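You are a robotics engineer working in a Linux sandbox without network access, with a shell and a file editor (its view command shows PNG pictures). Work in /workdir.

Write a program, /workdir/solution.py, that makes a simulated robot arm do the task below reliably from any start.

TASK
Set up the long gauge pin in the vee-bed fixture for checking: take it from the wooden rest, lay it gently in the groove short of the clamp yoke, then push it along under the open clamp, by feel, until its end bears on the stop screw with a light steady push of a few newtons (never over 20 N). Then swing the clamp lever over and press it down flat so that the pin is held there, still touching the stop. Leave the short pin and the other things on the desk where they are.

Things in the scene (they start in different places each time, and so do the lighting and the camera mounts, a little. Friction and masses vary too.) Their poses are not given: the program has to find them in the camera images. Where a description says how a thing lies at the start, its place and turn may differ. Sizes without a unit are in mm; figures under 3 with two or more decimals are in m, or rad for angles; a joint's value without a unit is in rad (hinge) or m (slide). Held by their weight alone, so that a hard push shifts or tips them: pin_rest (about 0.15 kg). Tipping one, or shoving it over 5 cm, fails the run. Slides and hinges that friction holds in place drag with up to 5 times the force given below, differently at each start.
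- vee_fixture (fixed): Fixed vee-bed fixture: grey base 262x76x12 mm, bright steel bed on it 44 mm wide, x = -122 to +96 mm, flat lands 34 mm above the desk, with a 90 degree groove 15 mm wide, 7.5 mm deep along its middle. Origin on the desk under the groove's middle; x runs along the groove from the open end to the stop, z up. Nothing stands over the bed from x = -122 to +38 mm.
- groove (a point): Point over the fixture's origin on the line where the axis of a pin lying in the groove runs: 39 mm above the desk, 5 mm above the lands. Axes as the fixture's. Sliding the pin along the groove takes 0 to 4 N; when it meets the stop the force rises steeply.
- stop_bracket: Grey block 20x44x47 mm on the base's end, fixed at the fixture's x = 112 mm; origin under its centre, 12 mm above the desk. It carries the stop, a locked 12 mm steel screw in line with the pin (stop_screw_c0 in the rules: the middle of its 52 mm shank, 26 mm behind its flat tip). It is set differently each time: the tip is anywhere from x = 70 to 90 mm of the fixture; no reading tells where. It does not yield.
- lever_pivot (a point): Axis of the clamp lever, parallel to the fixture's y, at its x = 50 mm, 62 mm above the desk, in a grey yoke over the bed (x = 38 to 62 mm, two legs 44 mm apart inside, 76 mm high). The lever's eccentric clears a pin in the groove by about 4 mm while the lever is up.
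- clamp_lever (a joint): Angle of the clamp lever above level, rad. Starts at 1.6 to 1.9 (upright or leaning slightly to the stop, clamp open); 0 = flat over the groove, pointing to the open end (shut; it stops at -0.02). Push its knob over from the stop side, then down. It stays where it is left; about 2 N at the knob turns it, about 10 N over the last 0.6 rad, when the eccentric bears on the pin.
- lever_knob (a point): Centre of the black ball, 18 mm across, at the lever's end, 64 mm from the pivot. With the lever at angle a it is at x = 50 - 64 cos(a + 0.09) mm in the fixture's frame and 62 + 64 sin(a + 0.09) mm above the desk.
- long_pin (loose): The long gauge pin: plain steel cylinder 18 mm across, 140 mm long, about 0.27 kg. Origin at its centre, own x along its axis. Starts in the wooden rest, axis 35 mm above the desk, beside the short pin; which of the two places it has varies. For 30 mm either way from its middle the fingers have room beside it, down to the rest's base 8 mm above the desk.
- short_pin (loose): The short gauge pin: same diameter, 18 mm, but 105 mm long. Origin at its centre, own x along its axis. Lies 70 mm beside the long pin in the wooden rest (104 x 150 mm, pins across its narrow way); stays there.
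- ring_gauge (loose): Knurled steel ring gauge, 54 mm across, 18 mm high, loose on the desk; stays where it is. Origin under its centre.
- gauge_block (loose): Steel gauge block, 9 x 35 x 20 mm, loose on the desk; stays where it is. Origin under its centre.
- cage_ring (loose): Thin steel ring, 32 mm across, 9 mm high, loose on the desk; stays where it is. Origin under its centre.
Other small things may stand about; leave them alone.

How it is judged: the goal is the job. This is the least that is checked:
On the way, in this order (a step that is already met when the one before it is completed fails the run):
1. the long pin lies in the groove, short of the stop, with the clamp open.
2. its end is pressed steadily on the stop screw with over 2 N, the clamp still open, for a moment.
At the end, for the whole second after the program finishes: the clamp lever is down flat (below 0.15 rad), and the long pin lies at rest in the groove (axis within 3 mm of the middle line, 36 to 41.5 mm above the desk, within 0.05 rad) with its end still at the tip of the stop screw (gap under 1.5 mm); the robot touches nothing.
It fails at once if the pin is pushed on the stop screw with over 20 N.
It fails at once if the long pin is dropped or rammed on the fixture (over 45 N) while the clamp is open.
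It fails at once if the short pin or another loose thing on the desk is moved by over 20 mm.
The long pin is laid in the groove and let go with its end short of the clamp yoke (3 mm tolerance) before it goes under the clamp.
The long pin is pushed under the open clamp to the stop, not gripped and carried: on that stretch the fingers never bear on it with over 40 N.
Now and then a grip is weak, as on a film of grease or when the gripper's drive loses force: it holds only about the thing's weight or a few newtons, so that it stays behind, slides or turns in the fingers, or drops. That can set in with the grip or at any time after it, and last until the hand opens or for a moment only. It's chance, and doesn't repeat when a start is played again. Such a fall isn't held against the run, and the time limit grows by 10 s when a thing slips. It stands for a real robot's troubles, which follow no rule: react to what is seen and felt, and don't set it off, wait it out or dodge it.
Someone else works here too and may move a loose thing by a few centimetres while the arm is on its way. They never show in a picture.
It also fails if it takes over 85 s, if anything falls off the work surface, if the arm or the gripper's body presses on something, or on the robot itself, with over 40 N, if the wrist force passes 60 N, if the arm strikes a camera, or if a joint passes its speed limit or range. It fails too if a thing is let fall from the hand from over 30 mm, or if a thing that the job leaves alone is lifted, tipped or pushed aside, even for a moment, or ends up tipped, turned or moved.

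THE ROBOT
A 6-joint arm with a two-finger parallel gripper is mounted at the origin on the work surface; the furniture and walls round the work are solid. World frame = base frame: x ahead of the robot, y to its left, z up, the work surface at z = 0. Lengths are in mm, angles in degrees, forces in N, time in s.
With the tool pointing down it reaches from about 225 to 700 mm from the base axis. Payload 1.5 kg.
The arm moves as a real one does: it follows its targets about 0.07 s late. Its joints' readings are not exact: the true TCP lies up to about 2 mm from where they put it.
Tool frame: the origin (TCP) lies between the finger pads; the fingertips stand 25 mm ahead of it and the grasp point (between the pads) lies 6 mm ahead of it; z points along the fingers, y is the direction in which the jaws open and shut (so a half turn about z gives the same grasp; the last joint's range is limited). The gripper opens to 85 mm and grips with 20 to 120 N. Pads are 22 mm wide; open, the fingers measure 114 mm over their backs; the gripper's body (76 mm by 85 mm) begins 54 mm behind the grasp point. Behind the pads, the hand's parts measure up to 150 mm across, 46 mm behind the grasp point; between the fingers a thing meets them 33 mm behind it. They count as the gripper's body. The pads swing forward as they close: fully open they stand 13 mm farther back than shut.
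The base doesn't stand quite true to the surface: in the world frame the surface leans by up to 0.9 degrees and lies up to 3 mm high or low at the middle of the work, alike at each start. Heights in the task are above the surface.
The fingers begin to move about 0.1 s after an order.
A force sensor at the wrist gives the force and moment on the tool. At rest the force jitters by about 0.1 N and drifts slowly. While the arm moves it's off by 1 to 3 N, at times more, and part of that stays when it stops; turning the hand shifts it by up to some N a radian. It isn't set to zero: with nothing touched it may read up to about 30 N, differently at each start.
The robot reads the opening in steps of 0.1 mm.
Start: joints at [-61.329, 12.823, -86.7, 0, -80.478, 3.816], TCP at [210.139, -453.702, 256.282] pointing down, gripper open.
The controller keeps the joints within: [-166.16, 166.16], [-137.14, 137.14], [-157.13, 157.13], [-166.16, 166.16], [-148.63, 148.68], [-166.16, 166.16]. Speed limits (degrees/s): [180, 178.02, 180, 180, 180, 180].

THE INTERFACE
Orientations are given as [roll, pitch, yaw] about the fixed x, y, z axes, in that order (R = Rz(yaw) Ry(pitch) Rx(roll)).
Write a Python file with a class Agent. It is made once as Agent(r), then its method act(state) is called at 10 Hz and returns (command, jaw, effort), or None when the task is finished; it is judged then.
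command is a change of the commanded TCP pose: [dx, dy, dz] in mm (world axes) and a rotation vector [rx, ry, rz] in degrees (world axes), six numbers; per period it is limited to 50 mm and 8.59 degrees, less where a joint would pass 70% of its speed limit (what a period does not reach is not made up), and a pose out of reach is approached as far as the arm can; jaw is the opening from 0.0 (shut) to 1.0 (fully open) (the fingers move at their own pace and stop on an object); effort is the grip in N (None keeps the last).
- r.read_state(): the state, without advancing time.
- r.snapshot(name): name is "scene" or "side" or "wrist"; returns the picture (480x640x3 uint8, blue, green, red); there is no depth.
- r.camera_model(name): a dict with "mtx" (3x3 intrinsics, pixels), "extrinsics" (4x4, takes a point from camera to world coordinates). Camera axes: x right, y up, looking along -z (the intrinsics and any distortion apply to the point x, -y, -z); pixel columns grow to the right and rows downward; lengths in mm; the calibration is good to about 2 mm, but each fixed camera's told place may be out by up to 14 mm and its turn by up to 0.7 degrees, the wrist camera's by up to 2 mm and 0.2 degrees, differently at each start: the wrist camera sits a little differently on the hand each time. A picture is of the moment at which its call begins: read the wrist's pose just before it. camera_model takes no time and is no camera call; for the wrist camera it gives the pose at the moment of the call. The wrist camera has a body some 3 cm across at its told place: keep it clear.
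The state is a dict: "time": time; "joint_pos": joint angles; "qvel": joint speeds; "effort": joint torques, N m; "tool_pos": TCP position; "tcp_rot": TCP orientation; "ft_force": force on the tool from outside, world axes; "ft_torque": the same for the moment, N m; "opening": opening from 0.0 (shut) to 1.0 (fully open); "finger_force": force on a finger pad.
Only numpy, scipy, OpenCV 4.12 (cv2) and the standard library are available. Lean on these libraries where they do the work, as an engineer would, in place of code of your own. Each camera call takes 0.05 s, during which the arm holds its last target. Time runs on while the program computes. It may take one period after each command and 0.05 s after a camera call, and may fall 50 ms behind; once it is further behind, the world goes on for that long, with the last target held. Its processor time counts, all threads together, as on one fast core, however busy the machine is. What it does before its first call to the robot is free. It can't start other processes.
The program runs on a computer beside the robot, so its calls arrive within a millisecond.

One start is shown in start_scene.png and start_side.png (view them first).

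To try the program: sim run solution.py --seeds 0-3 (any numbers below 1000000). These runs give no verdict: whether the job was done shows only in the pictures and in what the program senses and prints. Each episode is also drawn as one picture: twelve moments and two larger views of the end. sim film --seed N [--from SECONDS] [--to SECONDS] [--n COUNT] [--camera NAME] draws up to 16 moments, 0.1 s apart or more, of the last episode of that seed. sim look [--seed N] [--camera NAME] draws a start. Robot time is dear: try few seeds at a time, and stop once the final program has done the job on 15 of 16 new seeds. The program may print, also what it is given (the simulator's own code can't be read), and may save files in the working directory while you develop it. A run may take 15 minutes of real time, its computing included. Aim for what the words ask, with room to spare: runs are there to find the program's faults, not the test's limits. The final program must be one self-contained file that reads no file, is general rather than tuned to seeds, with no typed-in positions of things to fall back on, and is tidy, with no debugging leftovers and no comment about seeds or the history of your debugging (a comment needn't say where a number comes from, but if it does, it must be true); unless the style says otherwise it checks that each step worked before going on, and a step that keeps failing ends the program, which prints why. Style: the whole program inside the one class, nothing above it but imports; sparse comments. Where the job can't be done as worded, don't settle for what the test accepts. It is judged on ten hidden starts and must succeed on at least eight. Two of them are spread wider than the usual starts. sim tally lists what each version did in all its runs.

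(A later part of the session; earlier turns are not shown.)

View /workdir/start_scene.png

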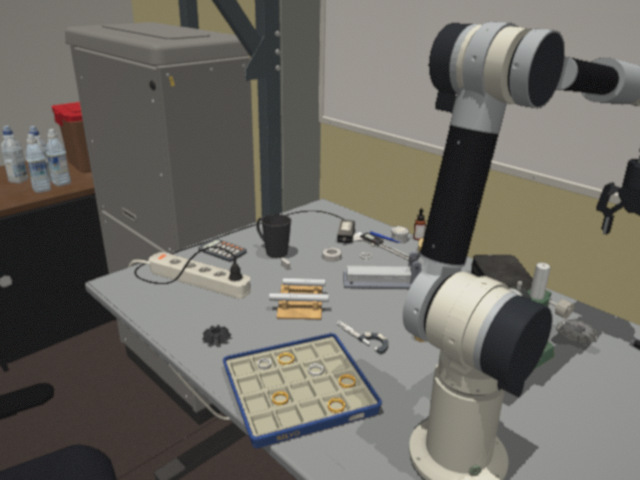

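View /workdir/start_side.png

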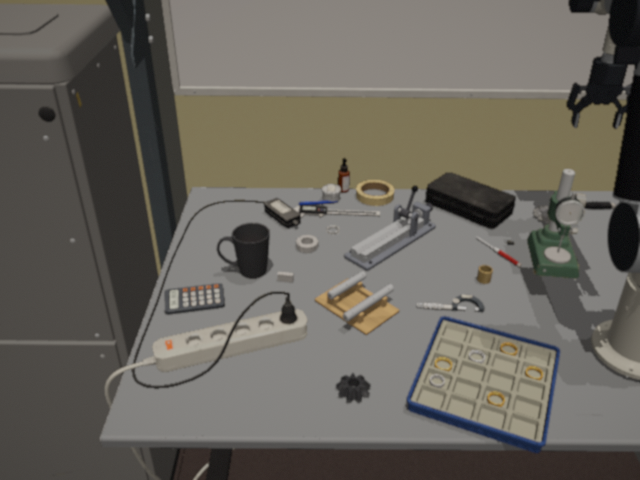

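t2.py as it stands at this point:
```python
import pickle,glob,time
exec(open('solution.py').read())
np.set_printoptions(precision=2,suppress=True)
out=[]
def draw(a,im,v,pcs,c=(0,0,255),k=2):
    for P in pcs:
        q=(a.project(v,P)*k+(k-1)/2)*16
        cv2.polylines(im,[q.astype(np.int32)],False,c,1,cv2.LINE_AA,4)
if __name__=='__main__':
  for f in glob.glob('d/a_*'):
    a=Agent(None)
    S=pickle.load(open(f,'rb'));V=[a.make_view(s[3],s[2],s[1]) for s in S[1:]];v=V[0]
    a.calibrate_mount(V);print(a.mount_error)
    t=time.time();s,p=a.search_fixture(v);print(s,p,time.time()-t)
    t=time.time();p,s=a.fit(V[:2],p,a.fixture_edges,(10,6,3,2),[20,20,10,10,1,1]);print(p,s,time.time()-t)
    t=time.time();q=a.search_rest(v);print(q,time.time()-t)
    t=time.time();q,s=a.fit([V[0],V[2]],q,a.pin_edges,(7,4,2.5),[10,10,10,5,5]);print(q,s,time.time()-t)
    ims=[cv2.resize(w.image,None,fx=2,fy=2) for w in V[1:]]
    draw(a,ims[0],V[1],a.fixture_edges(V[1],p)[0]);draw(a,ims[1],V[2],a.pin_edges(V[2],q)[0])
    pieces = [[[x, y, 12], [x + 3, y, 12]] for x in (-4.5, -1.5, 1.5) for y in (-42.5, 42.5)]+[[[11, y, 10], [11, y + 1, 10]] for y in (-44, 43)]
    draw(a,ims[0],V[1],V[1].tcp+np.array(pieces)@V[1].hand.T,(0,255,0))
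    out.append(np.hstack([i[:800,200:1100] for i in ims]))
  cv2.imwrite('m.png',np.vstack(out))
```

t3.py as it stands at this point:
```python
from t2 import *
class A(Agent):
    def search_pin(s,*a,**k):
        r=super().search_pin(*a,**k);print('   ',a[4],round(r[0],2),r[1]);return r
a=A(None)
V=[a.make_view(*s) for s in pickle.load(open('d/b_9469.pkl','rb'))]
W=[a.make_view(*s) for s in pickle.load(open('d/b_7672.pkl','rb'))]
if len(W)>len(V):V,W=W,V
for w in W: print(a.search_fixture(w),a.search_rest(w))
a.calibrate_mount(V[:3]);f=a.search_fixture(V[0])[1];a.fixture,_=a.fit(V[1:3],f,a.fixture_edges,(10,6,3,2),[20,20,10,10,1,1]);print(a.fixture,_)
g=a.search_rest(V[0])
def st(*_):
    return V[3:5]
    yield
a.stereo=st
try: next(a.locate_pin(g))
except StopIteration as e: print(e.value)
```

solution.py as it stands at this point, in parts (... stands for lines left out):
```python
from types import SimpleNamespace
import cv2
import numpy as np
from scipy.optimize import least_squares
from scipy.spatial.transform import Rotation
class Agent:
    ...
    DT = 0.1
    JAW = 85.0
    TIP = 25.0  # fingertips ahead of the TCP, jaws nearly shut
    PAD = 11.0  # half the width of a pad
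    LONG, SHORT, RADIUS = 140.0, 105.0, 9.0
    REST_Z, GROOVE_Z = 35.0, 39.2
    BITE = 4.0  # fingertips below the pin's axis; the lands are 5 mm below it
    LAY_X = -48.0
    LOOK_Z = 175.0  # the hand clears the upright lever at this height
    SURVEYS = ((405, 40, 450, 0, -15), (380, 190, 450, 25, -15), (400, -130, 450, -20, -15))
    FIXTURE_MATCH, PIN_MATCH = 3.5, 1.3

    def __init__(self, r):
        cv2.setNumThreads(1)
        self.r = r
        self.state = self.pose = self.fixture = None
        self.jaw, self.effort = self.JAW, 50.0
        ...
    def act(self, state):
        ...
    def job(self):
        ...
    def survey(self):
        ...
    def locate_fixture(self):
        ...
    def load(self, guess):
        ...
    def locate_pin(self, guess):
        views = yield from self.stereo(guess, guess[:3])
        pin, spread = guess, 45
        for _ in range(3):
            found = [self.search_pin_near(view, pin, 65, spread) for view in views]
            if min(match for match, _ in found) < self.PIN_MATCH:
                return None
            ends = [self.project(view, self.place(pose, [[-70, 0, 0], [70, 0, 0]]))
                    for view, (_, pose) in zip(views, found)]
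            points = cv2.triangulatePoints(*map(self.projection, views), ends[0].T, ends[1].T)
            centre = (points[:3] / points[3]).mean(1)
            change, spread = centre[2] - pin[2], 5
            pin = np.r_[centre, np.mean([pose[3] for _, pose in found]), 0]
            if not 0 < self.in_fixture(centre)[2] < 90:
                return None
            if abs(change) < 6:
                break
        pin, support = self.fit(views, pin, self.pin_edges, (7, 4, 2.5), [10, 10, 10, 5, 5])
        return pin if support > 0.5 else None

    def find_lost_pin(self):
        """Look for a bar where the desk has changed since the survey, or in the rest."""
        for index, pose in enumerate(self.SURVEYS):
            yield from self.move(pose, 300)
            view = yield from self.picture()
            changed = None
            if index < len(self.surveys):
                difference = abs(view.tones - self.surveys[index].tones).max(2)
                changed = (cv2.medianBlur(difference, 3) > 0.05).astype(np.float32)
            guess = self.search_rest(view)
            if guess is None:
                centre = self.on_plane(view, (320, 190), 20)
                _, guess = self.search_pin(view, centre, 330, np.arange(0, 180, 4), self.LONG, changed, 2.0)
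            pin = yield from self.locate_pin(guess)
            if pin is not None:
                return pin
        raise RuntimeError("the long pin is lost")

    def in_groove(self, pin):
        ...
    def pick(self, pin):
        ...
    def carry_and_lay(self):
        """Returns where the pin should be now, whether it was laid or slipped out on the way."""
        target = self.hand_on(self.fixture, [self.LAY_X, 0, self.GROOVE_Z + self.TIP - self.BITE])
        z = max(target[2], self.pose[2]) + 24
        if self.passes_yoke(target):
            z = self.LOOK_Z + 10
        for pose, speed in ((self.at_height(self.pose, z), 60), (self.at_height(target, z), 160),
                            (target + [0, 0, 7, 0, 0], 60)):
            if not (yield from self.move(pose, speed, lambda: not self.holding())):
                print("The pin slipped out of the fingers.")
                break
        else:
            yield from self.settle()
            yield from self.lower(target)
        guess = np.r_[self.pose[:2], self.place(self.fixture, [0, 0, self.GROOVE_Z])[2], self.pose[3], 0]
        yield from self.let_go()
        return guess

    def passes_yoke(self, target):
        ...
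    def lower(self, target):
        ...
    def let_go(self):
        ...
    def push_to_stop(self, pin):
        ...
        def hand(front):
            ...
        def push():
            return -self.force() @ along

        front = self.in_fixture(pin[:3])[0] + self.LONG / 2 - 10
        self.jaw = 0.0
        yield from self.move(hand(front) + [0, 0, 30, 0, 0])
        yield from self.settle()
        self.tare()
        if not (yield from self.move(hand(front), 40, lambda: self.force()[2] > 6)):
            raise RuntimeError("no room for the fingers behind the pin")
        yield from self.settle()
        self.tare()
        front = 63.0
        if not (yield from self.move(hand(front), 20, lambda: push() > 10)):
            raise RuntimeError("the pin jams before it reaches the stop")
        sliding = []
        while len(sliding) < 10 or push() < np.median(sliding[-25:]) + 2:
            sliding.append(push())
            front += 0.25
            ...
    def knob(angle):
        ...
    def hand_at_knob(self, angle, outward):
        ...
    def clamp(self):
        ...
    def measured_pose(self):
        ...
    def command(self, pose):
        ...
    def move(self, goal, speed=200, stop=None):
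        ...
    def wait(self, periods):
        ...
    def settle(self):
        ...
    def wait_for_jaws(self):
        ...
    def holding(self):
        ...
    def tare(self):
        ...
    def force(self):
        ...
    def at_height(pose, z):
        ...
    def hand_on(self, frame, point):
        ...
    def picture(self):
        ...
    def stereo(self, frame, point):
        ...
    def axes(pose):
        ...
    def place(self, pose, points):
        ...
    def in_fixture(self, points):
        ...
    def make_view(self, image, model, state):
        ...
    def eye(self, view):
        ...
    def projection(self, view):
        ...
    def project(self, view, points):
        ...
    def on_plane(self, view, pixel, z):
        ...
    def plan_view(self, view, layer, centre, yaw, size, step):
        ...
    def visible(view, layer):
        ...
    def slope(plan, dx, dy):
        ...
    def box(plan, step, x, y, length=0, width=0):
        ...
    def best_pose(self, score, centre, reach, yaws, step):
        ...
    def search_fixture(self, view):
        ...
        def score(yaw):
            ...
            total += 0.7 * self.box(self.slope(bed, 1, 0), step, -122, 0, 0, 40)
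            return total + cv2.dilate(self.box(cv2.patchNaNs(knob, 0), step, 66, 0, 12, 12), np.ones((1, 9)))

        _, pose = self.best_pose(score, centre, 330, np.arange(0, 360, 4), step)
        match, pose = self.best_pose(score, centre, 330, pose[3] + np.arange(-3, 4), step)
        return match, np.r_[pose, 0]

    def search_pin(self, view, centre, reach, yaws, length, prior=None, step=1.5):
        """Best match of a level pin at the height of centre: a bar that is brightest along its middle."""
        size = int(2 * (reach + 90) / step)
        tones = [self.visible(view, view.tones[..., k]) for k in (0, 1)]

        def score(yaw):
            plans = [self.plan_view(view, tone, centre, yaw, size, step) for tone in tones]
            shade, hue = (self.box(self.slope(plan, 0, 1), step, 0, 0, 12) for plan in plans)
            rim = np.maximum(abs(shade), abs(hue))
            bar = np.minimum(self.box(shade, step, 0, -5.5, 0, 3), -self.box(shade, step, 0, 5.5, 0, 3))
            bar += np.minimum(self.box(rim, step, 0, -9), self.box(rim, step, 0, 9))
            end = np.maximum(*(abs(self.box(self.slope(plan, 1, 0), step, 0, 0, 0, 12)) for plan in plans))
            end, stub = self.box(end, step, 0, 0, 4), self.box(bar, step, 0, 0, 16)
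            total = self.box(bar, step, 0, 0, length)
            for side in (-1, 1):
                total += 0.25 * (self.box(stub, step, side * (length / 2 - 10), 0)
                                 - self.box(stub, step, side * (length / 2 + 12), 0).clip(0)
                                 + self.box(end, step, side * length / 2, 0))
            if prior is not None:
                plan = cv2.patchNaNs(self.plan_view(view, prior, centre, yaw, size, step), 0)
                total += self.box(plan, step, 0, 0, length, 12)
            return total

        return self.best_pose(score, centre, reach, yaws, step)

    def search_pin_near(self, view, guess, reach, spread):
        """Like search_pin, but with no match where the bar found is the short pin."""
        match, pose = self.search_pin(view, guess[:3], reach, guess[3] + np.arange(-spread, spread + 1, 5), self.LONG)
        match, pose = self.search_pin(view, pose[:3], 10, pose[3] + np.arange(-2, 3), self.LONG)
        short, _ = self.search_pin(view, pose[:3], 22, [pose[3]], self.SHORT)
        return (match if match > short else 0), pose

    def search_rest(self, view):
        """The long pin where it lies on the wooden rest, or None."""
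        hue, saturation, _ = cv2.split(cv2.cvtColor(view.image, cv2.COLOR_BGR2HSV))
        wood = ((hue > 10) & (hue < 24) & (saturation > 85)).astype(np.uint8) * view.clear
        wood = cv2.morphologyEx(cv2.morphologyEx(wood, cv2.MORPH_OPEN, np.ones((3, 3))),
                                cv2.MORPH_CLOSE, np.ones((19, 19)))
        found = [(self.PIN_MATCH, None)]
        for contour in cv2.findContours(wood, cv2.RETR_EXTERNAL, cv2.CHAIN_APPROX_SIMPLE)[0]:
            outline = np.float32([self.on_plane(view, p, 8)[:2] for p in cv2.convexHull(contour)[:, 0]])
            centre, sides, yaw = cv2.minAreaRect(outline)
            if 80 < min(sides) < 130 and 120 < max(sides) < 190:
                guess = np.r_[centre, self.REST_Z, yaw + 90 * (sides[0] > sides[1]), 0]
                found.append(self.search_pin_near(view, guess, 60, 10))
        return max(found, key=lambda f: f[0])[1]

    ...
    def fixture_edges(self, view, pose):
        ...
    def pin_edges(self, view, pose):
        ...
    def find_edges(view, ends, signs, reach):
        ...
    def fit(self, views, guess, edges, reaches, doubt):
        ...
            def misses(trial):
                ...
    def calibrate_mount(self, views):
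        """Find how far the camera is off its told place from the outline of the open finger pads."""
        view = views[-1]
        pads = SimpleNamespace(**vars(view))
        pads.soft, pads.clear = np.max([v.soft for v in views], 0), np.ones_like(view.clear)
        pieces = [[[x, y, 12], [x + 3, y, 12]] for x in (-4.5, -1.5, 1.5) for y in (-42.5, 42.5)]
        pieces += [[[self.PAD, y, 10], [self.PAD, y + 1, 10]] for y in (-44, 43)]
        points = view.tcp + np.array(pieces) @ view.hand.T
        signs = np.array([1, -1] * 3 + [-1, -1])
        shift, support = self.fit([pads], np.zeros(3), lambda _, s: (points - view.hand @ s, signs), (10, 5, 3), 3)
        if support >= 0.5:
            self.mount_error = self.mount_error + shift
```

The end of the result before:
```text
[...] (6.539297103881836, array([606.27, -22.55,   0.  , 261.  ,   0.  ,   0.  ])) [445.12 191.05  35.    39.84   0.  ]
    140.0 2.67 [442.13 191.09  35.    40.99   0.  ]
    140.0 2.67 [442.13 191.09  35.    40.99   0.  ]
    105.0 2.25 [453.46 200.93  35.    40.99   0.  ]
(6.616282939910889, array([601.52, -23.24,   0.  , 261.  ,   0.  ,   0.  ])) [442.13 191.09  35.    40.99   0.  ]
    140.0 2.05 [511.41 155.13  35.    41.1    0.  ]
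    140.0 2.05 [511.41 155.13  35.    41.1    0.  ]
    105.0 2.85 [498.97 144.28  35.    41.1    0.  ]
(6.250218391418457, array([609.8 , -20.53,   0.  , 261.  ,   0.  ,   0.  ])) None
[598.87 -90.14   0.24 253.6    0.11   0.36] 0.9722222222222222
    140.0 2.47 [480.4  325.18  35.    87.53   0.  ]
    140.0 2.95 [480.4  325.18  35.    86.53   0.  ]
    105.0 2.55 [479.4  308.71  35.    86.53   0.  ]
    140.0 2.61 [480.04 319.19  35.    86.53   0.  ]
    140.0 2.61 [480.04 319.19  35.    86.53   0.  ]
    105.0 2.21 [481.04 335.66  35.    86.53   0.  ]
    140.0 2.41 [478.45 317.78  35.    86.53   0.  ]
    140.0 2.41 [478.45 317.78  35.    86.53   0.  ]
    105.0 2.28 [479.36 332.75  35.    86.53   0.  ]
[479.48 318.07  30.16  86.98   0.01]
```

```bash
cd /workdir; python3 - <<'E'
s=open('solution.py').read()
a=s.index("    def search_pin(self"); b=s.index("    def search_rest(")
s=s[:a]+'''    def search_pin(self, view, centre, reach, yaws, prior=None, step=1.5):
        """Best match of the long pin, level at the height of centre: a bar brightest along its middle."""
        size = int(2 * (reach + 100) / step)
        tones = [self.visible(view, view.tones[..., k]) for k in (0, 1)]

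        def score(yaw):
            plans = [self.plan_view(view, tone, centre, yaw, size, step) for tone in tones]
            shade, hue = (self.box(self.slope(plan, 0, 1), step, 0, 0, 12) for plan in plans)
            rim = np.maximum(abs(shade), abs(hue))
            bar = np.minimum(self.box(shade, step, 0, -5.5, 0, 3), -self.box(shade, step, 0, 5.5, 0, 3))
            bar += np.minimum(self.box(rim, step, 0, -9), self.box(rim, step, 0, 9))
            end = np.maximum(*(abs(self.box(self.slope(plan, 1, 0), step, 0, 0, 0, 12)) for plan in plans))
            end, stub = self.box(end, step, 0, 0, 4), self.box(bar, step, 0, 0, 16)
            long, short = (self.box(bar, step, 0, 0, length) + 0.25 * sum(
                self.box(stub, step, side * (length / 2 - 10), 0) + self.box(end, step, side * length / 2, 0)
                - self.box(stub, step, side * (length / 2 + 12), 0).clip(0) for side in (-1, 1))
                for length in (self.LONG, self.SHORT))
            total = long - 2 * (cv2.dilate(short, np.ones((1, int(44 / step) | 1))) - long).clip(0)
            if prior is not None:
                plan = cv2.patchNaNs(self.plan_view(view, prior, centre, yaw, size, step), 0)
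                total += self.box(plan, step, 0, 0, self.LONG, 12)
            return total

        return self.best_pose(score, centre, reach, yaws, step)

    def search_pin_near(self, view, guess, reach, spread):
        _, pose = self.search_pin(view, guess[:3], reach, guess[3] + np.arange(-spread, spread + 1, 3))
        return self.search_pin(view, pose[:3], 10, pose[3] + np.arange(-2, 3))

'''+s[b:]
s=s.replace("np.arange(0, 180, 4), self.LONG, changed, 2.0","np.arange(0, 180, 3), changed, 2.0").replace("guess, 60, 10)","guess, 60, 12)").replace("change, spread = centre[2] - pin[2], 5","change, spread = centre[2] - pin[2], 6")
s=s.replace("(-42.5, 42.5)","(-42.9, 42.9)").replace("for y in (-44, 43)]","for y in (-44.5, 43.5)]")
s=s.replace("front += 0.25","front += 0.12")
open('solution.py','w').write(s)
E
python3 t3.py | grep -v '^    '
cat > x2.py <<'E'

import pickle
np.set_printoptions(precision=2,suppress=True,linewidth=160)
def _wrap(name):
    def f(s,*a,**k):
        old=s.phase; s.phase=name; t=s.state['time']
        r=yield from getattr(_Base,name)(s,*a,**k)
        print(f"{t:5.1f}-{s.state['time']:5.1f} {name} ->",r, s.in_fixture(r[:3]) if isinstance(r,np.ndarray) else '')
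        s.phase=old
        return r
    return f
_Base=Agent
class Agent(_Base):
    def __init__(s,r):
        s.shots=[];s.log=[];s.phase='';super().__init__(r)
        s.tag=int(r.camera_model('side')['extrinsics'][0,3]*100);print('tag',s.tag)
    def make_view(s,i,m,st):
        s.shots.append((i,m,st)); return super().make_view(i,m,st)
    def fit(s,v,g,e,*a):
        r=super().fit(v,g,e,*a); print('     fit',len(v),r[0],round(r[1],2)); return r
    def search_pin_near(s,*a):
        r=super().search_pin_near(*a); print('     near',round(r[0],2),r[1]); return r
    def act(s,st):
        r=None
        try: r=super().act(st)
        finally:
            s.log.append((s.phase,st,s.pose.copy(),s.zero.copy()))
            if r is None: pickle.dump(dict(shots=s.shots,log=s.log,fixture=s.fixture,mount=s.mount_error),open('d/r_%d.pkl'%s.tag,'wb'))
        return r
for n in 'survey locate_fixture locate_pin find_lost_pin pick carry_and_lay lower push_to_stop clamp'.split(): setattr(Agent,n,_wrap(n))
E
cat solution.py x2.py > dev.py; sim run dev.py --seeds 5
```

```text
seed 5: ran (36.13 s, 1.53 s of it while the program computed)
  peaks (forces smoothed over 0.04 s; joint_speed as a share of its limit): {'wrist_N': 9.6, 'joint_speed': 0.54}
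  printed:
    tag 9469
         near 2.73 [444.06 190.38  35.    39.64   0.  ]
      0.0-  2.6 survey -> [444.06 190.38  35.    39.64   0.  ] [-186.35 -192.83   35.  ]
         fit 1 [-1.29 -0.05  1.42] 0.67
         fit 2 [604.01 -21.44   0.89 261.04   0.11   0.39] 0.94
      2.6-  5.7 locate_fixture -> None 
         near 2.3 [441.73 188.45  35.    40.64   0.  ]
         near 2.53 [440.59 187.51  35.    40.64   0.  ]
         fit 2 [442.42 188.82  32.6   40.52  -0.11] 0.92
      5.7-  8.3 locate_pin -> [442.42 188.82  32.6   40.52  -0.11] [-182.58 -192.16   32.65]
         fit 1 [441.55 187.73  32.6   40.37  -0.11] 1.0
      8.3- 11.7 pick -> True 
     14.8- 16.0 lower -> None 
     11.7- 17.0 carry_and_lay -> [610.93  25.95  40.09  81.04   0.  ] [-47.96  -0.29  39.11]
         near 2.15 [610.93  25.95  40.09  81.04   0.  ]
         near 2.45 [596.34  29.77  40.09  81.04   0.  ]
     17.0- 19.2 locate_pin -> None 
         near 1.11 [477.61 133.4   35.    37.08   0.  ]
         near 3.0 [616.19  26.03  20.    81.     0.  ]
         near 2.82 [609.26  30.17  20.    81.     0.  ]
         near 2.48 [596.68  30.93  40.75  81.     0.  ]
         near 2.27 [611.03  25.62  40.75  81.     0.  ]
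     21.0- 24.1 locate_pin -> None 
         near 1.09 [461.86 125.18  35.    34.51   0.  ]
         near 2.56 [616.82  25.49  20.    81.     0.  ]
         near 2.75 [608.24  19.25  20.    81.     0.  ]
         near 2.39 [578.19  25.1   42.39  81.     0.  ]
         near 2.12 [611.49  24.38  42.39  81.     0.  ]
     26.1- 29.6 locate_pin -> None 
         near 1.39 [453.37 107.79  35.    36.8    0.  ]
         near 0.84 [414.73  81.92  35.    33.8    0.  ]
         near 0.82 [425.11  90.68  35.    33.8    0.  ]
     31.8- 34.7 locate_pin -> None 
    Giving up at 34.7 s: the long pin is lost
seed 5 drawn, picture: /workdir/pics/film_10_5.png
1 run
Traceback (most recent call last):
  File "/workdir/t3.py", line 9, in <module>
    for w in W: print(a.search_fixture(w),a.search_rest(w))
                                          ~~~~~~~~~~~~~^^^
  File "<string>", line 496, in search_rest
  File "<string>", line 481, in search_pin_near
  File "/workdir/t3.py", line 4, in search_pin
    r=super().search_pin(*a,**k);print('   ',a[4],round(r[0],2),r[1]);return r
                                             ~^^^
IndexError: tuple index out of range
```

```bash
cd /workdir; cat > sh.py <<'E'
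import cv2,numpy as np,pickle,sys
D=pickle.load(open(f'd/r_{sys.argv[1]}.pkl','rb'))
I=[s[0] for s in D['shots']]
if len(sys.argv)>2: I=[I[int(k)] for k in sys.argv[2:]]
I+=[I[0]*0]*(-len(I)%3)
cv2.imwrite('m.png',np.vstack([np.hstack(I[k:k+3]) for k in range(0,len(I),3)]))
E
python3 sh.py 9469 3 4 5 6 7 8 9 10 11
cat > lg.py <<'E'
import numpy as np,pickle,sys
from scipy.spatial.transform import Rotation as Ro
np.set_printoptions(precision=2,suppress=True,linewidth=160)
D=pickle.load(open(f'd/r_{sys.argv[1]}.pkl','rb'));f=D['fixture'];R=Ro.from_euler('ZYX',f[3:],degrees=True).as_matrix()
for ph,st,p,z in D['log']:
    if float(sys.argv[2])<=st['time']<=float(sys.argv[3]): print(f"{st['time']:.1f}",ph[:5],(p[:3]-f[:3])@R,(st['tool_pos']-f[:3])@R,(st['ft_force']-z)@R,round(st['opening']*85,1),round(st['finger_force']))
E
python3 lg.py 9469 9.5 17
```

View /workdir/m.png

```text
9.6 pick [-182.68 -191.74   98.65] [-181.66 -191.43   99.13] [12.81  4.24 -2.16] 85.0 0
9.7 pick [-182.66 -191.75   98.  ] [-181.75 -191.29   99.26] [0. 0. 0.] 72.8 0
9.8 pick [-182.6  -191.79   96.07] [-181.89 -191.34   99.27] [-0.19  0.12 -0.01] 58.8 0
9.9 pick [-182.51 -191.86   92.99] [-182.5  -190.73   99.24] [-0.18  0.06 -0.14] 43.9 0
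10.0 pick [-182.4  -191.95   88.93] [-183.18 -189.79   98.01] [-0.35 -0.53 -0.41] 42.0 0
10.1 pick [-182.26 -192.06   84.13] [-183.93 -188.8    95.03] [0.07 0.53 0.51] 42.0 0
10.2 pick [-182.1  -192.17   78.86] [-183.53 -189.37   89.84] [-0.32 -0.34  0.21] 42.0 0
10.3 pick [-181.95 -192.29   73.44] [-182.58 -190.68   83.6 ] [ 0.92 -0.05 -0.86] 42.0 0
10.4 pick [-181.79 -192.41   68.17] [-182.11 -191.36   77.67] [-0.27 -0.65 -0.2 ] 42.0 0
10.5 pick [-181.66 -192.52   63.37] [-181.98 -191.91   72.  ] [-0.9  -0.52 -0.62] 42.0 0
10.6 pick [-181.54 -192.61   59.31] [-181.75 -192.24   66.73] [ 0.03 -0.57  0.  ] 42.0 0
10.7 pick [-181.45 -192.68   56.23] [-181.59 -192.47   62.12] [-0.42 -0.23 -0.72] 42.0 0
10.8 pick [-181.39 -192.72   54.31] [-181.47 -192.65   58.4 ] [-0.83  0.36 -0.7 ] 42.0 0
10.9 pick [-181.37 -192.73   53.65] [-181.39 -192.76   55.77] [-0.4  -0.15 -0.55] 42.0 0
11.0 pick [-181.37 -192.73   53.65] [-181.37 -192.82   54.36] [-0.35 -0.02 -0.1 ] 42.0 0
11.1 pick [-181.37 -192.73   53.65] [-181.38 -192.77   54.12] [-0.11  0.15 -0.23] 42.0 0
11.2 pick [-181.37 -192.73   53.65] [-181.39 -192.77   54.11] [-0.22  0.1  -0.36] 42.0 0
11.3 pick [-181.37 -192.73   53.65] [-181.39 -192.77   54.12] [-0.16  0.03 -0.33] 42.0 0
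11.4 pick [-181.37 -192.73   53.65] [-181.39 -192.77   54.1 ] [-0.21  0.08 -0.24] 42.0 0
11.5 pick [-181.37 -192.73   53.65] [-181.39 -192.77   54.1 ] [-0.15  0.01 -0.47] 28.8 0
11.6 pick [-181.37 -192.73   53.65] [-181.42 -192.67   54.24] [2.31 0.57 9.03] 15.8 50
11.7 carry [-181.38 -192.72   55.77] [-181.4  -192.66   54.23] [1.59 0.1  9.14] 15.8 50
11.8 carry [-181.39 -192.68   61.55] [-181.41 -192.65   54.23] [1.69 0.1  9.06] 15.8 50
11.9 carry [-181.4  -192.63   69.45] [-181.27 -192.94   54.7 ] [-0.05  0.64 -4.2 ] 15.8 49
12.0 carry [-181.42 -192.57   77.34] [-179.37 -195.55   59.39] [-0.13 -0.07 -4.1 ] 15.8 49
12.1 carry [-181.43 -192.53   83.12] [-179.26 -195.68   68.67] [-0.61  1.04 -3.05] 15.8 49
12.2 carry [-181.44 -192.52   85.24] [-180.72 -193.6    78.66] [-0.09  0.82 -1.3 ] 16.5 29
12.3 carry [-179.98 -190.41   85.23] [-181.34 -192.75   84.39] [-0.77 -0.34 -2.95] 15.3 52
12.4 carry [-175.67 -184.19   85.19] [-181.22 -192.32   85.88] [-0.29 -0.16 -3.3 ] 15.3 52
12.5 carry [-168.7  -174.12   85.14] [-179.29 -188.43   87.69] [-0.09 -0.39 -3.45] 15.3 52
12.6 carry [-159.37 -160.64   85.07] [-174.38 -180.12   89.07] [-0.93 -1.16 -3.5 ] 15.3 52
12.7 carry [-148.09 -144.35   84.98] [-166.43 -168.67   89.1 ] [-0.89 -1.12 -4.37] 15.3 52
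12.8 carry [-135.35 -125.95   84.88] [-156.23 -154.01   89.04] [-0.59  0.54 -4.16] 15.3 52
12.9 carry [-121.71 -106.25   84.77] [-144.29 -136.72   89.08] [-0.3  -0.31 -5.11] 15.3 52
13.0 carry [-107.77  -86.11   84.66] [-131.06 -117.62   89.1 ] [ 0.94 -1.97 -3.51] 15.3 52
13.1 carry [-94.13 -66.41  84.56] [-117.14  -97.56   89.09] [-1.73  0.67 -5.2 ] 15.3 52
13.2 carry [-81.39 -48.01  84.46] [-103.12  -77.41   89.07] [-0.41 -1.01 -6.18] 15.3 52
13.3 carry [-70.11 -31.71  84.37] [-89.63 -58.06  88.99] [-0.73 -0.67 -5.19] 15.3 52
13.4 carry [-60.78 -18.24  84.3 ] [-77.26 -40.32  88.89] [-0.33 -0.22 -2.79] 15.3 52
13.5 carry [-53.81  -8.17  84.24] [-66.56 -25.01  88.75] [ 1.6   0.93 -2.8 ] 15.3 52
13.6 carry [-49.5   -1.94  84.21] [-57.99 -12.77  88.57] [-0.81 -0.01 -3.19] 15.3 52
13.7 carry [-48.05   0.16  84.2 ] [-51.93  -4.12  88.39] [ 0.31  0.44 -4.23] 15.3 52
13.8 carry [-48.04   0.15  82.58] [-48.61   0.47  88.02] [ 0.72  1.01 -3.7 ] 15.3 52
13.9 carry [-48.04   0.12  78.33] [-47.69   1.01  86.48] [ 0.33  0.32 -3.62] 15.3 52
14.0 carry [-48.03   0.09  73.07] [-47.87   0.29  84.2 ] [-0.28  0.48 -2.78] 15.3 52
14.1 carry [-48.02   0.06  68.82] [-48.27   1.6   80.11] [-0.28 -0.37 -3.24] 15.3 52
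14.2 carry [-48.01   0.05  67.2 ] [-48.35   1.8   74.26] [-0.58  0.43 -3.45] 15.3 52
14.3 carry [-48.01   0.05  67.2 ] [-48.07   0.52  69.27] [-0.3   0.52 -4.16] 15.3 52
14.4 carry [-48.01   0.05  67.2 ] [-48.01   0.23  67.85] [ 0.1   0.36 -3.64] 15.3 52
14.5 carry [-48.01   0.05  67.2 ] [-48.02   0.33  67.83] [ 0.09  0.31 -3.68] 15.3 52
14.6 carry [-48.01   0.05  67.2 ] [-48.     0.24  67.69] [ 0.04  0.31 -3.6 ] 15.3 52
14.7 carry [-48.01   0.05  67.2 ] [-47.97   0.12  67.55] [ 0.02  0.31 -3.46] 15.3 52
14.8 lower [-48.01   0.04  66.6 ] [-47.96   0.08  67.49] [0. 0. 0.] 15.3 52
14.9 lower [-48.01   0.04  66.  ] [-47.98   0.13  67.42] [-0.13  0.03  0.01] 15.3 52
15.0 lower [-48.01   0.04  65.4 ] [-48.01   0.24  67.23] [-0.3   0.07  0.27] 15.3 52
15.1 lower [-48.01   0.03  64.8 ] [-48.02   0.37  67.08] [-0.17 -0.13 -0.01] 15.3 52
15.2 lower [-48.01   0.03  64.2 ] [-48.05   0.4   66.46] [ 0.08 -0.38  0.03] 15.3 52
15.3 lower [-48.01   0.02  63.6 ] [-47.68   0.25  65.38] [ 0.09  0.15 -0.38] 15.3 52
15.4 lower [-48.01   0.02  63.  ] [-47.48   0.22  64.57] [-0.03  0.2  -0.18] 15.3 52
15.5 lower [-48.     0.01  62.4 ] [-47.51   0.22  63.95] [-0.14  0.13 -0.41] 15.3 52
15.6 lower [-48.     0.01  62.15] [-47.49   0.19  63.36] [-0.21 -0.28  0.24] 15.3 52
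15.7 lower [-48.     0.01  61.9 ] [-47.47   0.11  62.88] [-0.12 -0.3   0.55] 15.3 53
15.8 lower [-48.     0.01  61.65] [-47.47   0.13  62.69] [-0.18 -0.7   1.62] 15.3 53
15.9 lower [-48.    -0.14  61.4 ] [-47.47   0.11  62.63] [-0.32 -1.44  3.38] 15.3 53
16.0 carry [-48.    -0.14  61.4 ] [-47.48   0.11  62.61] [-0.39 -1.79  4.26] 15.3 53
16.1 carry [-48.    -0.14  61.4 ] [-47.47   0.04  62.48] [-0.79 -3.55  9.5 ] 15.3 53
16.2 carry [-48.    -0.14  61.4 ] [-47.68   0.68  62.12] [0.12 0.58 3.44] 28.5 0
16.3 carry [-48.    -0.14  61.4 ] [-47.68   0.63  62.02] [0.01 0.46 3.17] 41.6 0
16.4 carry [-48.    -0.14  61.4 ] [-47.7    0.64  62.01] [-0.04  0.3   3.14] 42.0 0
16.5 carry [-48.01  -0.11  65.22] [-47.69   0.63  62.  ] [-0.22  0.44  3.13] 42.0 0
16.6 carry [-48.03  -0.04  75.22] [-47.69   0.63  62.02] [0.05 0.35 3.1 ] 42.0 0
16.7 carry [-48.05   0.04  87.58] [-47.15  -1.51  63.39] [-0.55  0.78  2.56] 42.0 0
16.8 carry [-48.07   0.11  97.58] [-46.62  -3.62  73.51] [ 0.5  -2.53  3.82] 42.0 0
16.9 carry [-48.08   0.13 101.4 ] [-47.3   -1.02  89.39] [0.31 0.63 2.91] 42.0 0
```

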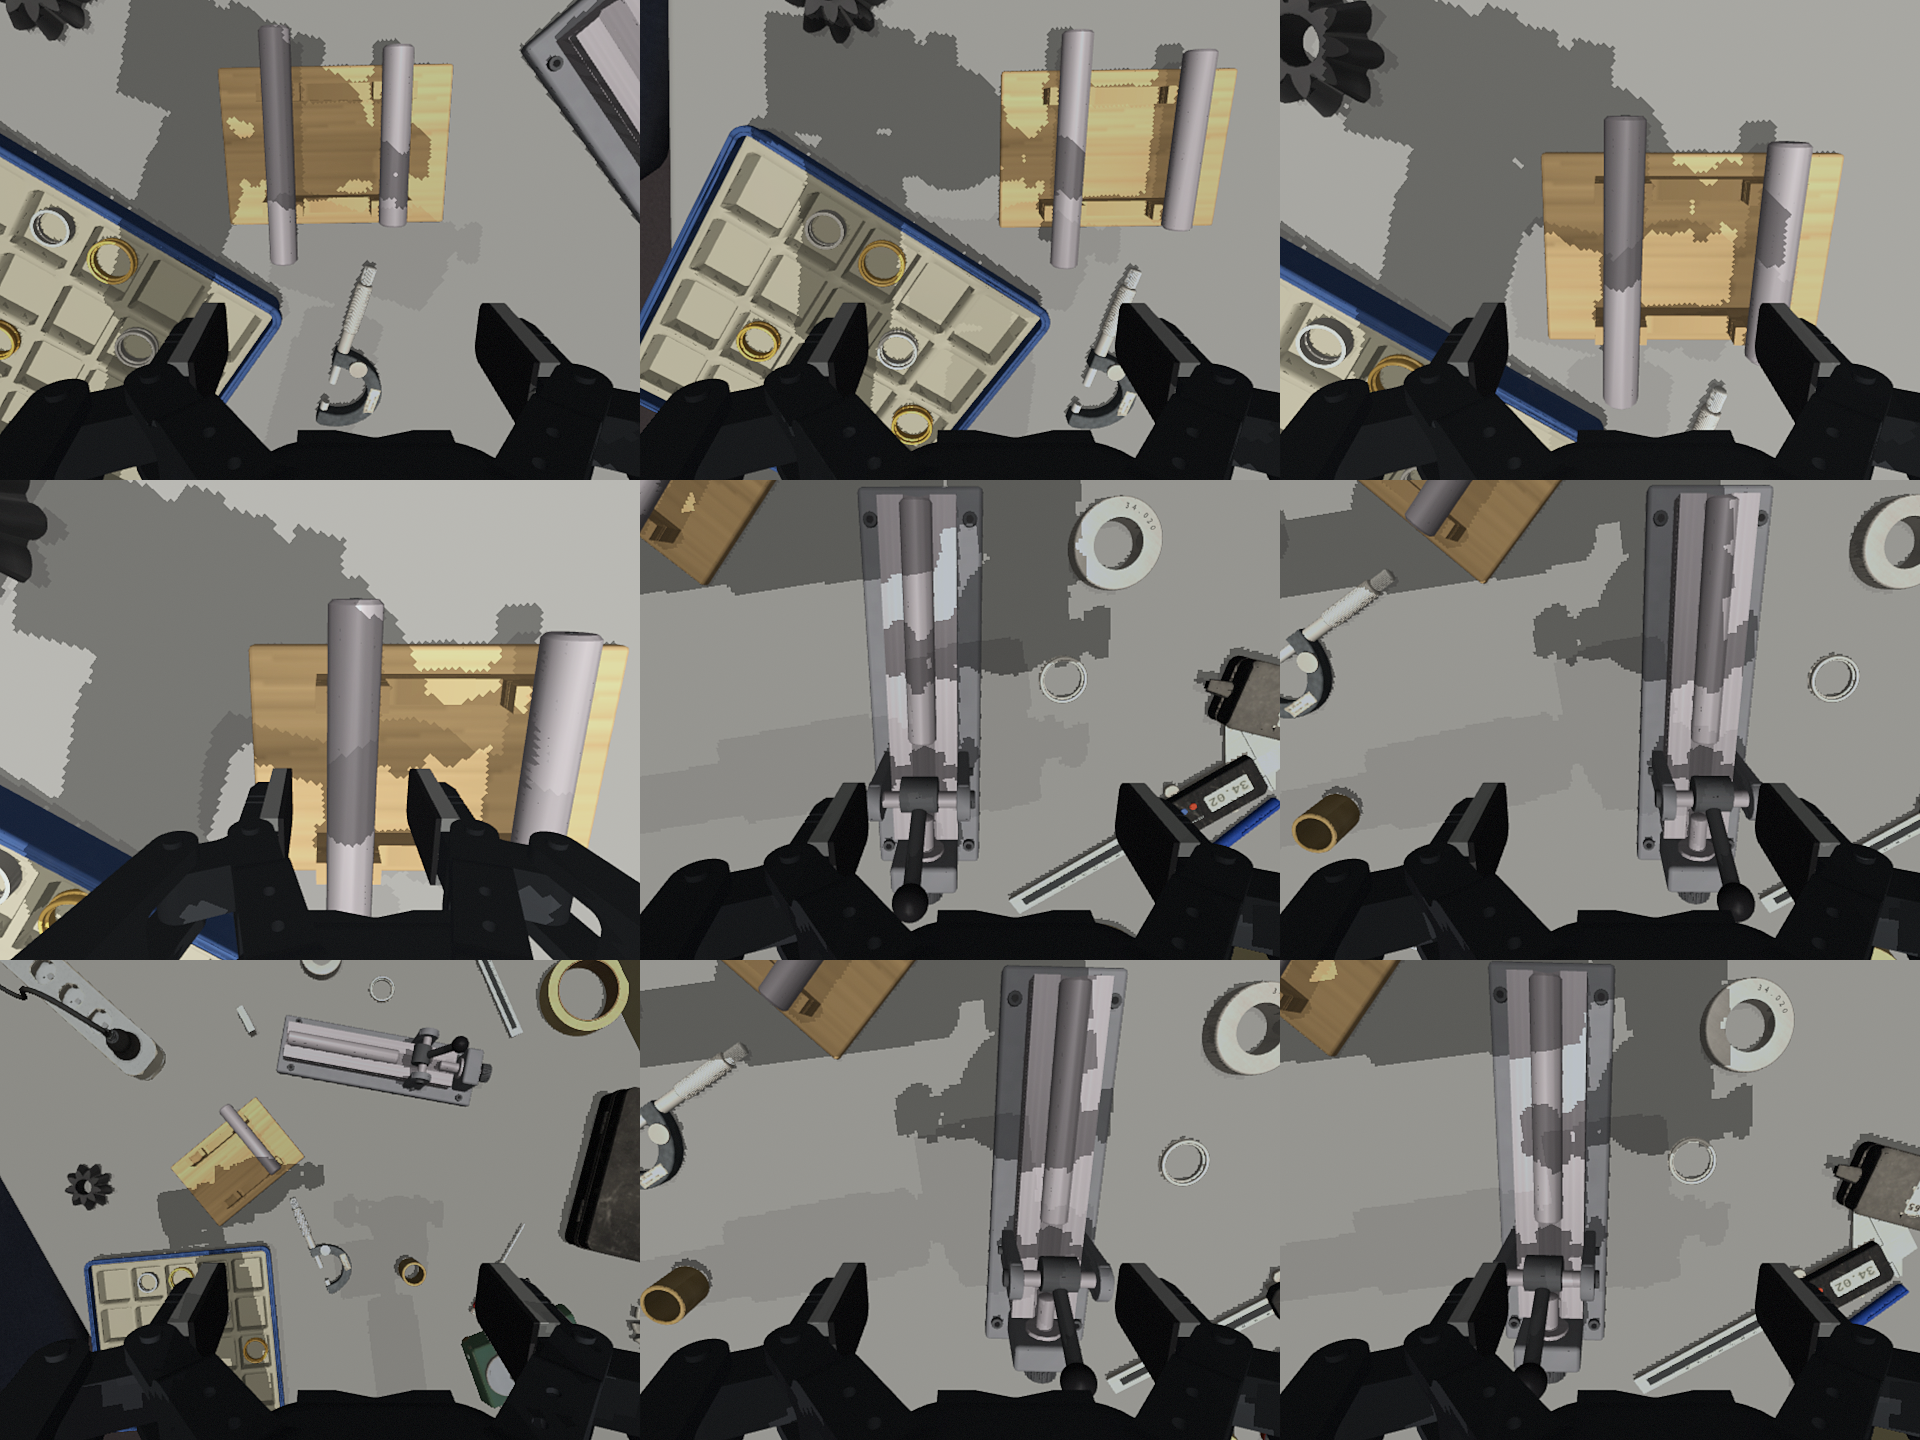

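```bash
cd /workdir; cat > t4.py <<'E'
from t2 import *
src=open('solution.py').read()
old="bar = np.minimum(self.box(shade, step, 0, -5.5, 0, 3), -self.box(shade, step, 0, 5.5, 0, 3))"
variants={'old':old,
'in3':"bar = np.minimum(self.box(shade, step, 0, -3.5, 0, 3), -self.box(shade, step, 0, 3.5, 0, 3))*2",
'd3':"bar = (self.box(shade, step, 0, -3) -self.box(shade, step, 0, 3))",
'mix':"bar = np.minimum(np.minimum(self.box(shade, step, 0, -6), -self.box(shade, step, 0, 6)), 1.5*(self.box(shade, step, 0, -3) -self.box(shade, step, 0, 3)))",
'mix2':"bar = np.minimum(1, np.minimum(self.box(shade, step, 0, -4.5) -self.box(shade, step, 0, 0), self.box(shade, step, 0, 0) -self.box(shade, step, 0, 4.5))*2.5)",
}
D=pickle.load(open('d/r_9469.pkl','rb'));B=pickle.load(open('d/b_7672.pkl','rb'))
for n,v in variants.items():
    g={};exec(src.replace(old,v).replace("bar += np.minimum(self.box(rim, step, 0, -9), self.box(rim, step, 0, 9))","bar = bar+np.minimum(self.box(rim, step, 0, -9), self.box(rim, step, 0, 9))" ),g);a=g['Agent'](None)
    a.mount_error=D['mount'];a.fixture=D['fixture'];V=[a.make_view(*s) for s in D['shots']]
    gs=np.r_[a.place(a.fixture,[-48,0,39.2]),81,0]
    print(n)
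    f=lambda r:(round(r[0],2),round(a.in_fixture(r[1][:3])[0]),round(a.in_fixture(r[1][:3])[1]))
    print(' empty',[f(a.search_pin_near(V[k],gs,40,3)) for k in (0,1,2)])
    print(' laid',[f(a.search_pin_near(V[k],gs,40,3)) for k in (7,8,9,10,11)])
    print(' rest',[f(a.search_pin_near(V[k],np.array([442,188,33,40,0.]),20,3)) for k in (0,3,4,5)])
    V=[a.make_view(*s) for s in B];a.fixture=np.array([598.87,-90.14,0.24,253.6,0,0]);gs=np.r_[a.place(a.fixture,[-48,0,39.2]),73.6,0]
    print(' empty',[f(a.search_pin_near(V[k],gs,40,3)) for k in (0,1,2)])
    print(' rest',[f(a.search_pin_near(V[k],np.array([479,318,31,87,0.]),20,3)) for k in (0,3,4)])
E
python3 t4.py
```

```text
old
 empty [(2.53, -36, -36), (2.11, -35, -33), (1.72, -51, 15)]
 laid [(2.28, -47, 0), (2.51, -50, -15), (2.46, -36, -36), (2.47, -50, -15), (2.45, -47, 0)]
 rest [(2.6, -185, -192), (2.46, -182, -192), (2.5, -181, -193), (2.7, -178, -195)]
 empty [(2.37, -31, -20), (2.66, -37, -33), (1.4, -13, 15)]
 rest [(3.01, -368, -231), (2.78, -358, -230), (2.58, -358, -230)]
in3
 empty [(1.96, -32, -17), (2.01, -25, 16), (1.59, -8, 16)]
 laid [(3.81, -48, 0), (2.88, -45, 1), (3.87, -46, 1), (4.14, -46, 1), (3.57, -50, -1)]
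 rest [(4.0, -186, -193), (4.2, -183, -194), (3.57, -180, -192), (4.16, -178, -195)]
 empty [(1.89, -28, -20), (2.13, -37, -33), (1.55, -31, 30)]
 rest [(3.68, -368, -231), (3.67, -357, -232), (3.62, -358, -229)]
d3
 empty [(3.18, -45, -33), (3.09, -42, -30), (2.24, -42, 18)]
 laid [(4.15, -49, 0), (4.23, -47, 0), (4.48, -49, 0), (4.65, -48, 0), (4.04, -47, 0)]
 rest [(4.31, -186, -193), (4.35, -183, -194), (4.18, -181, -193), (4.3, -178, -195)]
 empty [(3.22, -35, -37), (3.22, -37, -32), (2.08, -48, 16)]
 rest [(4.23, -368, -231), (3.97, -357, -232), (3.97, -358, -230)]
mix
 empty [(2.52, -36, -38), (1.93, -51, -16), (1.29, -24, 15)]
 laid [(3.05, -47, 0), (1.82, -32, -17), (3.08, -49, 0), (3.19, -47, 0), (3.04, -47, 0)]
 rest [(2.9, -186, -193), (2.83, -182, -192), (2.83, -181, -193), (3.03, -178, -195)]
 empty [(2.8, -33, -42), (2.42, -37, -33), (1.08, -21, -17)]
 rest [(3.14, -368, -231), (2.92, -357, -232), (2.98, -358, -230)]
mix2
 empty [(2.55, -32, -17), (2.64, -25, 16), (1.79, -8, 16)]
 laid [(2.38, -51, 14), (2.2, -47, 0), (2.76, -48, 1), (2.71, -46, 1), (2.59, -51, 30)]
 rest [(2.97, -185, -194), (2.7, -183, -194), (2.48, -180, -192), (2.95, -181, -193)]
 empty [(2.86, -33, -19), (2.58, -31, -33), (1.87, -51, 28)]
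 rest [(3.19, -368, -231), (2.95, -357, -232), (2.86, -358, -229)]
```

```bash
cd /workdir; python3 - <<'E'
s=open('solution.py').read()
s=s.replace("bar = np.minimum(self.box(shade, step, 0, -5.5, 0, 3), -self.box(shade, step, 0, 5.5, 0, 3))","bar = 2 * np.minimum(self.box(shade, step, 0, -3.5, 0, 3), -self.box(shade, step, 0, 3.5, 0, 3))")
s=s.replace("PIN_MATCH = 3.5, 1.3","PIN_MATCH = 3.5, 2.2")
s=s.replace("for pose, speed in ((self.at_height(self.pose, z), 60), (self.at_height(target, z), 160),\n                            (target","for pose, speed in ((self.pose + [0, 0, 5, 0, 0], 10), (self.at_height(self.pose, z), 50),\n                            (self.at_height(target, z), 160), (target")
open('solution.py','w').write(s)
E
cat > x3.py <<'E'
class Agent(Agent):
    def touch(s,frame,pt):
        s.jaw=0
        t=s.hand_on(frame,np.array(pt)+[0,0,25])
        yield from s.move(t+[0,0,40,0,0]); yield from s.move(t+[0,0,5,0,0],50); yield from s.settle(); s.tare()
        while s.force()[2]<2 and s.pose[2]>t[2]-10:
            yield s.command(s.pose-[0,0,.25,0,0])
        print('TOUCH',s.state['tool_pos'][2]-t[2],s.force())
        yield from s.move(s.pose+[0,0,30,0,0],50)
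        s.jaw=85
    def pick(s,pin):
        yield from s.touch(pin,[0,0,9])
        return (yield from super().pick(pin))
    def locate_fixture(s):
        yield from super().locate_fixture()
        yield from s.touch(s.fixture,[-50,15,34])
E
cat solution.py x2.py x3.py > dev.py; sim run dev.py --seeds 5-6
```

```text
seed 5: ran (70.13 s, 0.58 s of it while the program computed)
  peaks (forces smoothed over 0.04 s; joint_speed as a share of its limit): {'wrist_N': 16.07, 'joint_speed': 0.48}
  printed:
    tag 9469
         near 3.9 [443.1  191.53  35.    40.64   0.  ]
      0.0-  2.6 survey -> [443.1  191.53  35.    40.64   0.  ] [-187.34 -193.96   35.  ]
         fit 1 [-1.32 -0.03  1.48] 0.67
         fit 2 [604.06 -21.47   0.86 261.05   0.08   0.45] 0.94
      2.6-  5.7 locate_fixture -> None 
    TOUCH -0.37043570988824825 [-0.27  0.03  2.01]
         near 3.67 [440.64 187.45  35.    39.64   0.  ]
         near 3.38 [441.64 186.32  35.    39.64   0.  ]
         fit 2 [442.65 189.06  33.15  40.42   0.75] 0.92
     10.2- 13.1 locate_pin -> [442.65 189.06  33.15  40.42   0.75] [-182.89 -191.95   33.53]
    TOUCH -0.0016325222590296562 [-1.37  0.34  3.91]
         fit 1 [441.51 187.82  33.14  40.39   0.74] 0.92
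     17.8- 20.9 pick -> True 
     25.4- 27.4 lower -> None 
     20.9- 28.4 carry_and_lay -> [610.77  25.98  40.06  81.05   0.  ] [-47.97  -0.45  39.14]
         near 4.07 [611.    27.46  40.06  81.05   0.  ]
         near 2.99 [611.78  22.79  40.06  81.05   0.  ]
         fit 2 [611.38  26.19  39.99  81.06  -0.15] 0.96
     28.4- 30.6 locate_pin -> [611.38  26.19  39.99  81.06  -0.15] [-48.27   0.11  39.06]
     30.6- 51.1 push_to_stop -> None 
     51.1- 68.8 clamp -> None 
    Done at 68.8 s: the pin is clamped against the stop.
seed 6: ran (71.73 s, 0.58 s of it while the program computed)
  peaks (forces smoothed over 0.04 s; joint_speed as a share of its limit): {'wrist_N': 12.39, 'joint_speed': 0.49}
  printed:
    tag 6980
         near 3.85 [416.22 240.23  35.   105.04   0.  ]
      0.0-  2.6 survey -> [416.22 240.23  35.   105.04   0.  ] [-226.62 -184.91   35.  ]
         fit 1 [ 0.11 -0.17  3.69] 0.67
         fit 2 [588.03   0.95   0.54 266.13   0.02   0.58] 0.97
      2.6-  5.6 locate_fixture -> None 
    TOUCH -0.4028646185492235 [-0.28  0.02  3.86]
         near 3.18 [416.33 234.04  35.   105.04   0.  ]
         near 3.12 [417.78 234.43  35.   105.04   0.  ]
         fit 2 [416.29 233.79  31.16 105.7   -2.54] 0.85
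     10.9- 13.6 locate_pin -> [416.29 233.79  31.16 105.7   -2.54] [-220.72 -186.76   32.44]
    TOUCH 1.725443273830649 [0.03 0.09 2.76]
         fit 1 [416.52 233.56  31.16 106.03  -2.54] 0.88
     18.1- 21.2 pick -> True 
     25.9- 27.9 lower -> None 
     21.2- 28.9 carry_and_lay -> [590.66  48.86  39.74  86.13   0.  ] [-47.99  -0.21  39.19]
         near 3.54 [590.79  50.36  39.74  85.13   0.  ]
         near 3.1 [592.23  50.26  39.74  85.13   0.  ]
         fit 2 [591.12  51.47  39.73  86.08   0.11] 0.92
     28.9- 31.1 locate_pin -> [591.12  51.47  39.73  86.08   0.11] [-50.63   0.06  39.17]
     31.1- 53.4 push_to_stop -> None 
     53.4- 70.4 clamp -> None 
    Done at 70.4 s: the pin is clamped against the stop.
seed 5 drawn, picture: /workdir/pics/film_12_5.png
seed 6 drawn, picture: /workdir/pics/film_12_6.png
2 run
```

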